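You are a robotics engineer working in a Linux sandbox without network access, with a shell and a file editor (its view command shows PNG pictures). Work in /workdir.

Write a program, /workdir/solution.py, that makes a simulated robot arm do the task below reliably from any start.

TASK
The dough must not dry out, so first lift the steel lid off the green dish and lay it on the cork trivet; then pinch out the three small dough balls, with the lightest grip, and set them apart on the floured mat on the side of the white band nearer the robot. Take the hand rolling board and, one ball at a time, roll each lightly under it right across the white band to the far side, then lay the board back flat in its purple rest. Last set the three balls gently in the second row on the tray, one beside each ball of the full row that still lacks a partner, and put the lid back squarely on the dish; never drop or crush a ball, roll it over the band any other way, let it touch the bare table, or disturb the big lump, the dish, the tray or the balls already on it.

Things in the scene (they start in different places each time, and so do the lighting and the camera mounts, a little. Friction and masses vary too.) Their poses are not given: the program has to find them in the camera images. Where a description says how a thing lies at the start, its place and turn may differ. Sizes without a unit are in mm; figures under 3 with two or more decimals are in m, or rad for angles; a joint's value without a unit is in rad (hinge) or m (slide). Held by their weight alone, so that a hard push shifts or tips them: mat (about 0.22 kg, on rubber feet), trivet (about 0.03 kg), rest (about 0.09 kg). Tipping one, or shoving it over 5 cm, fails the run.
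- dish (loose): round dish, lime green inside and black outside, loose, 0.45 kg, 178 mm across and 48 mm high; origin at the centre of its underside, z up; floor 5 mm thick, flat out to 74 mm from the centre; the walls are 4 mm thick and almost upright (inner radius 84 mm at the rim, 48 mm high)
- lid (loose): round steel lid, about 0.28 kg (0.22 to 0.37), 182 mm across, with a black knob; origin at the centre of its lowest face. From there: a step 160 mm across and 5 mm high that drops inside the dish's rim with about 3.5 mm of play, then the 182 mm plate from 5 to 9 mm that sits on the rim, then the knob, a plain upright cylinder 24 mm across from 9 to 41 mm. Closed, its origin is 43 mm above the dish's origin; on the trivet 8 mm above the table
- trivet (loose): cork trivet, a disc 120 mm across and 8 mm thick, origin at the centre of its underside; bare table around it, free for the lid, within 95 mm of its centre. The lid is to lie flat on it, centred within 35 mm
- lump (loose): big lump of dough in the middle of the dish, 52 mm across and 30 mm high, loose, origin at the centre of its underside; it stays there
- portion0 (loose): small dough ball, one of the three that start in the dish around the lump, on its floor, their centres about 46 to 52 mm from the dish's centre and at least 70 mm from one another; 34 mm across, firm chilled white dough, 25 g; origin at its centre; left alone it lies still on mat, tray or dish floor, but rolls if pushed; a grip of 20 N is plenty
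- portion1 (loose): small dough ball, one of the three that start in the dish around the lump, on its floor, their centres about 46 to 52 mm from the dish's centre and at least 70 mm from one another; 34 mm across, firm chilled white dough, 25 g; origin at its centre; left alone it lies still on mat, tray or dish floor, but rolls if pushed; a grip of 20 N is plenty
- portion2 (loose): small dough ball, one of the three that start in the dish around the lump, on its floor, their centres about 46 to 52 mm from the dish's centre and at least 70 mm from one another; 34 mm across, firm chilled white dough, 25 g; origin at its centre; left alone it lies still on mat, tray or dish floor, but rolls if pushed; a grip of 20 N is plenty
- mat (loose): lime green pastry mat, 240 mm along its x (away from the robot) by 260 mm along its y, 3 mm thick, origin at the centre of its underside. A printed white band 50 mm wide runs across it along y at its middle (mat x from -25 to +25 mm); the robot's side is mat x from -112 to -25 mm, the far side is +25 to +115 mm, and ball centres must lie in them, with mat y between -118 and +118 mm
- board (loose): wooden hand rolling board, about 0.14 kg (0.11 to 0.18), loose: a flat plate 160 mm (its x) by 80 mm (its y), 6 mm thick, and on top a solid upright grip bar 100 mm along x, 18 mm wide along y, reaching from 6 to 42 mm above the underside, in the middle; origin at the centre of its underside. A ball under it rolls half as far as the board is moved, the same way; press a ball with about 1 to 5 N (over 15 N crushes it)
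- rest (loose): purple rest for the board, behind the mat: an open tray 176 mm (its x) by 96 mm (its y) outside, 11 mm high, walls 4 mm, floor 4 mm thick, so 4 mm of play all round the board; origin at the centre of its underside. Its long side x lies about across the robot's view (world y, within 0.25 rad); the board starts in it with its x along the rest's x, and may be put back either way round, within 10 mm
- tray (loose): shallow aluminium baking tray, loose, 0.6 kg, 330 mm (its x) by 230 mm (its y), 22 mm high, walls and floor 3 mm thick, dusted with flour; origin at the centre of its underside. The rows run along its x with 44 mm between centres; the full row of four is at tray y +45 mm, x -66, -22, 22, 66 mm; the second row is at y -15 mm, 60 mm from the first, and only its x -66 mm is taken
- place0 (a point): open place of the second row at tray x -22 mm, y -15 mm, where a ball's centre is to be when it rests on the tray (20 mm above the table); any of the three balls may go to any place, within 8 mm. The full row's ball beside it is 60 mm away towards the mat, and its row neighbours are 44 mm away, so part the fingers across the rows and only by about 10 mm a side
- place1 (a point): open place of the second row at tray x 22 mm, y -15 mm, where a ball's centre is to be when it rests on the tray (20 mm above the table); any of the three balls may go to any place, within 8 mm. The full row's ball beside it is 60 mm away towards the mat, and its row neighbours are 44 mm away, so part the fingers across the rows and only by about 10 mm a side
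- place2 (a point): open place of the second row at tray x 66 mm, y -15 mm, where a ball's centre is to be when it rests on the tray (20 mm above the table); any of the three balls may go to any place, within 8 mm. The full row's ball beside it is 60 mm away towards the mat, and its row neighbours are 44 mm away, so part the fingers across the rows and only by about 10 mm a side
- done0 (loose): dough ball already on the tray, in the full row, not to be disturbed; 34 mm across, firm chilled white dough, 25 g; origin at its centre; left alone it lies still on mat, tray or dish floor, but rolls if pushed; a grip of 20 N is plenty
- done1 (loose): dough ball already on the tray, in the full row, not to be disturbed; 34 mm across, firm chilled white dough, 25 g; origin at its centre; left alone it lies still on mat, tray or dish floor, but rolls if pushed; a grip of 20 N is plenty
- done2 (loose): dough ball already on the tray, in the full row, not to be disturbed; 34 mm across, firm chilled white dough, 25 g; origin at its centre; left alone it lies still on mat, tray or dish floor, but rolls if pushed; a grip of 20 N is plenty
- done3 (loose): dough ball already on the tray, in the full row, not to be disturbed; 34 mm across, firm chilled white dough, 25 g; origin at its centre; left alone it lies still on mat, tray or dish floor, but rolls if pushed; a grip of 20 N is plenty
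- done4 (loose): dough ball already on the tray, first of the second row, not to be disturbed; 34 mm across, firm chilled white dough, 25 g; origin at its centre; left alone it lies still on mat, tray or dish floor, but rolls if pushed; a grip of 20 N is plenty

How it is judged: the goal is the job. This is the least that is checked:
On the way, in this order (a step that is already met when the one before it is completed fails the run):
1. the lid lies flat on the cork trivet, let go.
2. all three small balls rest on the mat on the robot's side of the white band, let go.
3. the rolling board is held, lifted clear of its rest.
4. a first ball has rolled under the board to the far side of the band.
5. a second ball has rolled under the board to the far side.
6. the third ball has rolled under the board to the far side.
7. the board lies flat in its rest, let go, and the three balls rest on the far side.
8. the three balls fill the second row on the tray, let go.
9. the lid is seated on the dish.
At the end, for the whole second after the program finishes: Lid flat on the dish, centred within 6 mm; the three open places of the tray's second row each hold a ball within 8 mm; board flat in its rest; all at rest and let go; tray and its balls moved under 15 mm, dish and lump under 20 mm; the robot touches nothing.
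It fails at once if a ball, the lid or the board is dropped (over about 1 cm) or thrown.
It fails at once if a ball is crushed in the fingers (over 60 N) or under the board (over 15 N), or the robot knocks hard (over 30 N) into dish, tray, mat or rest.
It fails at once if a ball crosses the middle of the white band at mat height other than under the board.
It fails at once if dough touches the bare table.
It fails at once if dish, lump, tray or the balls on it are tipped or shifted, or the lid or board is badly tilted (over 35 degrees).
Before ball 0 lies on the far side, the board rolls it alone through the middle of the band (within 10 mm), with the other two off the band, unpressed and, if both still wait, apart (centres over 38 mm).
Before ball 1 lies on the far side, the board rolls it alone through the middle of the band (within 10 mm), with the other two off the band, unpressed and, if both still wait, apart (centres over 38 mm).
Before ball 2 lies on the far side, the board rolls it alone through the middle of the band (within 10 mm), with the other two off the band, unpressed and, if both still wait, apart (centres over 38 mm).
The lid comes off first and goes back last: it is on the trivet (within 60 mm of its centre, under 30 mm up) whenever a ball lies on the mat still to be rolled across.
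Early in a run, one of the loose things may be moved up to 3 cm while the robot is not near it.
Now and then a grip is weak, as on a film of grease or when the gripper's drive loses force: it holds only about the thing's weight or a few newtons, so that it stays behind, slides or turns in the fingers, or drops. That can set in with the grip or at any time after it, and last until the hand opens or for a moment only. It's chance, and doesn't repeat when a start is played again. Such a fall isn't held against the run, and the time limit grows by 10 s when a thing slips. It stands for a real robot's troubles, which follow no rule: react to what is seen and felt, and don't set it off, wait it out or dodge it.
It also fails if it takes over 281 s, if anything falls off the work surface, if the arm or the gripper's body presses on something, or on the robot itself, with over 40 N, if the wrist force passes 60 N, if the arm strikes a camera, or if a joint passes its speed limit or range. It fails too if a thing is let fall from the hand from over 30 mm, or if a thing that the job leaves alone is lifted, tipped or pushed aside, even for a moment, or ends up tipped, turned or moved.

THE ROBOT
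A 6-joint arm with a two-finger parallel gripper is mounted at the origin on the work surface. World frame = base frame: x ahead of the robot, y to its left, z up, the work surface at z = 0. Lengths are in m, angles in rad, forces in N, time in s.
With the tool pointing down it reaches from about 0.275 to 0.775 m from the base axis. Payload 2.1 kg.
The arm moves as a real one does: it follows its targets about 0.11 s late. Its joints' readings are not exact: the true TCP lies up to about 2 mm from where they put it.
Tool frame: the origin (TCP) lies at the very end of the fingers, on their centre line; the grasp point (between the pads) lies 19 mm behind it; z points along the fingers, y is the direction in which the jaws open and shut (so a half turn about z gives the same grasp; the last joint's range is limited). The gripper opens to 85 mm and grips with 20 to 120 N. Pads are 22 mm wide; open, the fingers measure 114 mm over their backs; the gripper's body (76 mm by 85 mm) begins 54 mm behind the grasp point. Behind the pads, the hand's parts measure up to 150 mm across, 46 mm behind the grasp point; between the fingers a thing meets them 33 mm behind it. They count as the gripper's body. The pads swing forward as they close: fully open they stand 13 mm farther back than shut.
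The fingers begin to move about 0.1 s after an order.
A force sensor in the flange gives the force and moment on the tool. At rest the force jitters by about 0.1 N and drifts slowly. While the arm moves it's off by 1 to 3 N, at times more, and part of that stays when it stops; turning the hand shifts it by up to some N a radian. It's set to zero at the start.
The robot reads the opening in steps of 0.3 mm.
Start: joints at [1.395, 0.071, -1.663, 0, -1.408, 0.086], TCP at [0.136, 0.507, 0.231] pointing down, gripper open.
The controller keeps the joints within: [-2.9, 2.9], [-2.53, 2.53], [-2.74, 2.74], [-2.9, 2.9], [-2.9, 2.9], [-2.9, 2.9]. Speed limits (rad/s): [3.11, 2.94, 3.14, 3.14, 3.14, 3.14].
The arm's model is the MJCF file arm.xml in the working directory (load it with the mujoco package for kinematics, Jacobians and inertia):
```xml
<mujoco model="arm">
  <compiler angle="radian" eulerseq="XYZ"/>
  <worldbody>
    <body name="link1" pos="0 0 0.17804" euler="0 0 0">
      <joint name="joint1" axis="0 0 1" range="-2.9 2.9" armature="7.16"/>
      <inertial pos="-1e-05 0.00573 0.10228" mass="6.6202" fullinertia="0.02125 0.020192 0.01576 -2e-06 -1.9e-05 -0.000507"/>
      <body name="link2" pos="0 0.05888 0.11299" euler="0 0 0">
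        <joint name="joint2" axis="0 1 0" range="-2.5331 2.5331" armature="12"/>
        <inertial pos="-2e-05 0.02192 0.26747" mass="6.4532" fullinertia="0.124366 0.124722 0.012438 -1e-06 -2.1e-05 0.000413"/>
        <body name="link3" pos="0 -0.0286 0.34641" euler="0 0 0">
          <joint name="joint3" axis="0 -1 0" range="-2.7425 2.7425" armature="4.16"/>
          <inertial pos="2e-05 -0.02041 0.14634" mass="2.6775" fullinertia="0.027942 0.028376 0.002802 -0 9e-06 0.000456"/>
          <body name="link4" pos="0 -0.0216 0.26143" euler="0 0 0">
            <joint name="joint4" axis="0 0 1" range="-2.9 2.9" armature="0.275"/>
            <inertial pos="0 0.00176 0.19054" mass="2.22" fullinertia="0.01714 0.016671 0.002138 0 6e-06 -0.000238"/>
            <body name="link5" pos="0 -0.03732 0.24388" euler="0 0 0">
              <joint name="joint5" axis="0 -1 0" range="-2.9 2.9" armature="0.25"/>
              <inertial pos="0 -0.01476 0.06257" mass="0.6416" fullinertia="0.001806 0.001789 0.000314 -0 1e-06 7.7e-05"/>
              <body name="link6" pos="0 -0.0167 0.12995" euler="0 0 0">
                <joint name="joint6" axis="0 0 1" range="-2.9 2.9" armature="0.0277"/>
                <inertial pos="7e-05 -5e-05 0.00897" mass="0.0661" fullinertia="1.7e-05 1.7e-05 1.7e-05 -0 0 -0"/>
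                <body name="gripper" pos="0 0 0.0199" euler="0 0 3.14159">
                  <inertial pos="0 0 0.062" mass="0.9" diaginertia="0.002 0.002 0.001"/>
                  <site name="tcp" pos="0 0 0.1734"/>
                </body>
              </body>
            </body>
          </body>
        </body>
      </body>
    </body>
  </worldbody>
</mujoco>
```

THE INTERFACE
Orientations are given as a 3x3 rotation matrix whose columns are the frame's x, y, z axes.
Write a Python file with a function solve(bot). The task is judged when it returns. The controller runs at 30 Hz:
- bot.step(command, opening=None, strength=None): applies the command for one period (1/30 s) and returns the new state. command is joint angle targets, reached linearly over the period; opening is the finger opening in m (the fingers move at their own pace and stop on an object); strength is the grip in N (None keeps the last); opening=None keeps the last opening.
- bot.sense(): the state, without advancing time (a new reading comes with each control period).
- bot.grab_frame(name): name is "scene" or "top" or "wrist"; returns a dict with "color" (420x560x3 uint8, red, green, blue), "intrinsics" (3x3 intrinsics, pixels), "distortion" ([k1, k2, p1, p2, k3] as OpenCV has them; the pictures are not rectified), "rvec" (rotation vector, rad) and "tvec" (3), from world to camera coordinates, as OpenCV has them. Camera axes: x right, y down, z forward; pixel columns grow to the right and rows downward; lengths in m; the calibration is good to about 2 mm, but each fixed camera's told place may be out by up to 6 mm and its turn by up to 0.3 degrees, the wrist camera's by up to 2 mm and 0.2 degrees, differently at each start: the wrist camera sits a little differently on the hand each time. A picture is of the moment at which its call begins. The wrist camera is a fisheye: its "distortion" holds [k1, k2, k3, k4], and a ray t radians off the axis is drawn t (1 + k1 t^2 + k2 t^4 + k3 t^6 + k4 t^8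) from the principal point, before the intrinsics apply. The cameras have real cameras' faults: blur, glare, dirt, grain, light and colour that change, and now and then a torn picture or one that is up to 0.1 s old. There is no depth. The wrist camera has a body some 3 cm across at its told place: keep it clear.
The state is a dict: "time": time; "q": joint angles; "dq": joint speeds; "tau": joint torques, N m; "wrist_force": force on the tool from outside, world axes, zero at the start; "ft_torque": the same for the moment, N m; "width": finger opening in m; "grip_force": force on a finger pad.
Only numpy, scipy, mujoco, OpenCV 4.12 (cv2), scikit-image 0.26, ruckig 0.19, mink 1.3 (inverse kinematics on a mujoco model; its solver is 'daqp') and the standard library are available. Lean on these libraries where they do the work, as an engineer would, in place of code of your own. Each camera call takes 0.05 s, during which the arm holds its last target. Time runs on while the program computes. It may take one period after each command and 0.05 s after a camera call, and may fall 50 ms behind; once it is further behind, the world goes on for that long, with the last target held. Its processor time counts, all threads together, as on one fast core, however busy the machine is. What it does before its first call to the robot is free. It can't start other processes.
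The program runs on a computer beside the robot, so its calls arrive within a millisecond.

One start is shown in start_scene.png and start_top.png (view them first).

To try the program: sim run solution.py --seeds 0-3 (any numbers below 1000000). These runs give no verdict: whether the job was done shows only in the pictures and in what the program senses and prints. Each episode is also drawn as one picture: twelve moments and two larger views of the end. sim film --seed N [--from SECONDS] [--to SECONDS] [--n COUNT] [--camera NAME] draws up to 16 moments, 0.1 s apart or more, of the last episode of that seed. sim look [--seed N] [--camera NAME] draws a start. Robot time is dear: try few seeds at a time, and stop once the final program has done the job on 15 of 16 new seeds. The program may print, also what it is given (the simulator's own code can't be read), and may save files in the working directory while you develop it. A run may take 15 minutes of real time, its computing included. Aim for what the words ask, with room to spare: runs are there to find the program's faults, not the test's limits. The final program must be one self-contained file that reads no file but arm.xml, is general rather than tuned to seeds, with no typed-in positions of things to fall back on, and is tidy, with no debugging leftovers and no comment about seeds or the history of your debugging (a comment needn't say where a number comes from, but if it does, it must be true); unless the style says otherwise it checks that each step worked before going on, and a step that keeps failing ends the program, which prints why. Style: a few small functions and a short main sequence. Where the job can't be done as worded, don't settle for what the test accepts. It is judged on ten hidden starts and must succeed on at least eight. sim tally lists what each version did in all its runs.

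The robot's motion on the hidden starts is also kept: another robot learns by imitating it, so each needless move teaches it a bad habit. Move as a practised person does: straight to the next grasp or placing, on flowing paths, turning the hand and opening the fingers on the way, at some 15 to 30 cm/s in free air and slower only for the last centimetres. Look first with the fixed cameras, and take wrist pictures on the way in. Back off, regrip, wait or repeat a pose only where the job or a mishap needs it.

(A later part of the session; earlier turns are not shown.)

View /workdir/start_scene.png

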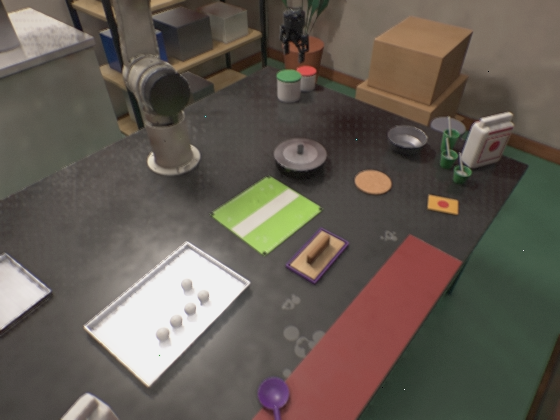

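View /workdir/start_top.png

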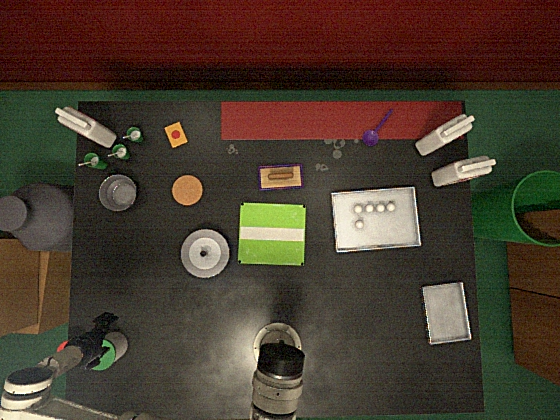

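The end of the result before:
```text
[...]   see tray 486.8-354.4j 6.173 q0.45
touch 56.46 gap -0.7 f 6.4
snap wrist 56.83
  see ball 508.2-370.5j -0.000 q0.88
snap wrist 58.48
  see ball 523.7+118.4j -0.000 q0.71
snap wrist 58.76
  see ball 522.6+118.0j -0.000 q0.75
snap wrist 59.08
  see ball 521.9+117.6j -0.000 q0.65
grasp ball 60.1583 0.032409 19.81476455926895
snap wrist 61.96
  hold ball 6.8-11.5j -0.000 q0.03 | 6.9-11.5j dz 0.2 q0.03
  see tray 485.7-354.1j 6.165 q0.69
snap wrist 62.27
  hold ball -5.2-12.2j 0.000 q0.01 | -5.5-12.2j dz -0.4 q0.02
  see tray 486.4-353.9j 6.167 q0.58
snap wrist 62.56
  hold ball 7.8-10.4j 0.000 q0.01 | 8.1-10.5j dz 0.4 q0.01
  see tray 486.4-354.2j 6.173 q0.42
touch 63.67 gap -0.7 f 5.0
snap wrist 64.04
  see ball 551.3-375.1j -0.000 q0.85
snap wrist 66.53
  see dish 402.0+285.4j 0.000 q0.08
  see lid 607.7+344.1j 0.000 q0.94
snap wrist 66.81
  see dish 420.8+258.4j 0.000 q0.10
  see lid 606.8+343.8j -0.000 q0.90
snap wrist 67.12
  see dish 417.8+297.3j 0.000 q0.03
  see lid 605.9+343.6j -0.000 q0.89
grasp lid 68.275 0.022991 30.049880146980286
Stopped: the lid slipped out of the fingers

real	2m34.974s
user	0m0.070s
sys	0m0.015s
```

View /workdir/pics/film_18_1.png

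```bash
cd /workdir; cat > dev/showt.py <<'E'
import pickle,sys,cv2,numpy as np
log,st=pickle.load(open(f'data/r{sys.argv[1]}.pkl','rb'))
T=np.array([s['time'] for n,s,f in log])
im=[]
for a in sys.argv[2].split(','):
    i=abs(T-float(a)).argmin(); x=log[i][2]['color'][:,:,::-1].copy()
    if log[i][0]=='wrist': x=cv2.resize(x[50:365,70:490],(560,420),interpolation=cv2.INTER_CUBIC)
    cv2.putText(x,f'{T[i]:.2f}',(5,20),0,.6,(0,0,255),2); im.append(x)
while len(im)%3: im.append(im[0]*0)
cv2.imwrite('m.png',np.vstack([np.hstack(im[i:i+3]) for i in range(0,len(im),3)]))
E
python dev/showt.py 1 3.91,6.09,7.41,15.26,25.64,32.01,42.52,55.31,66.53; python -c "import matplotlib; print(matplotlib.__version__)"
```

View /workdir/m.png

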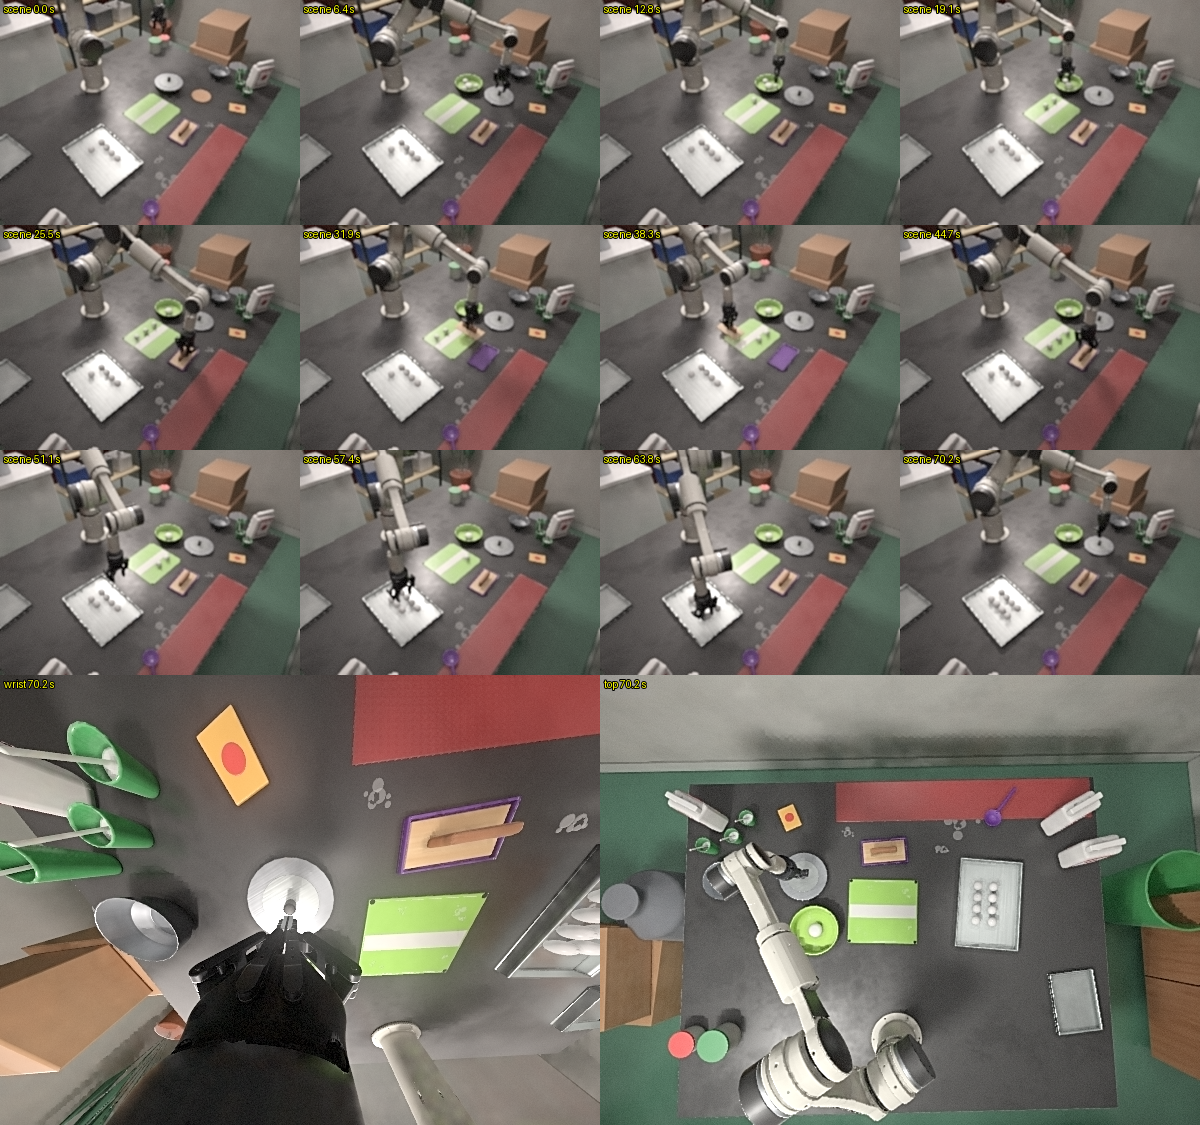

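```text
Traceback (most recent call last):
  File "<string>", line 1, in <module>
    import matplotlib; print(matplotlib.__version__)
    ^^^^^^^^^^^^^^^^^
ModuleNotFoundError: No module named 'matplotlib'
```

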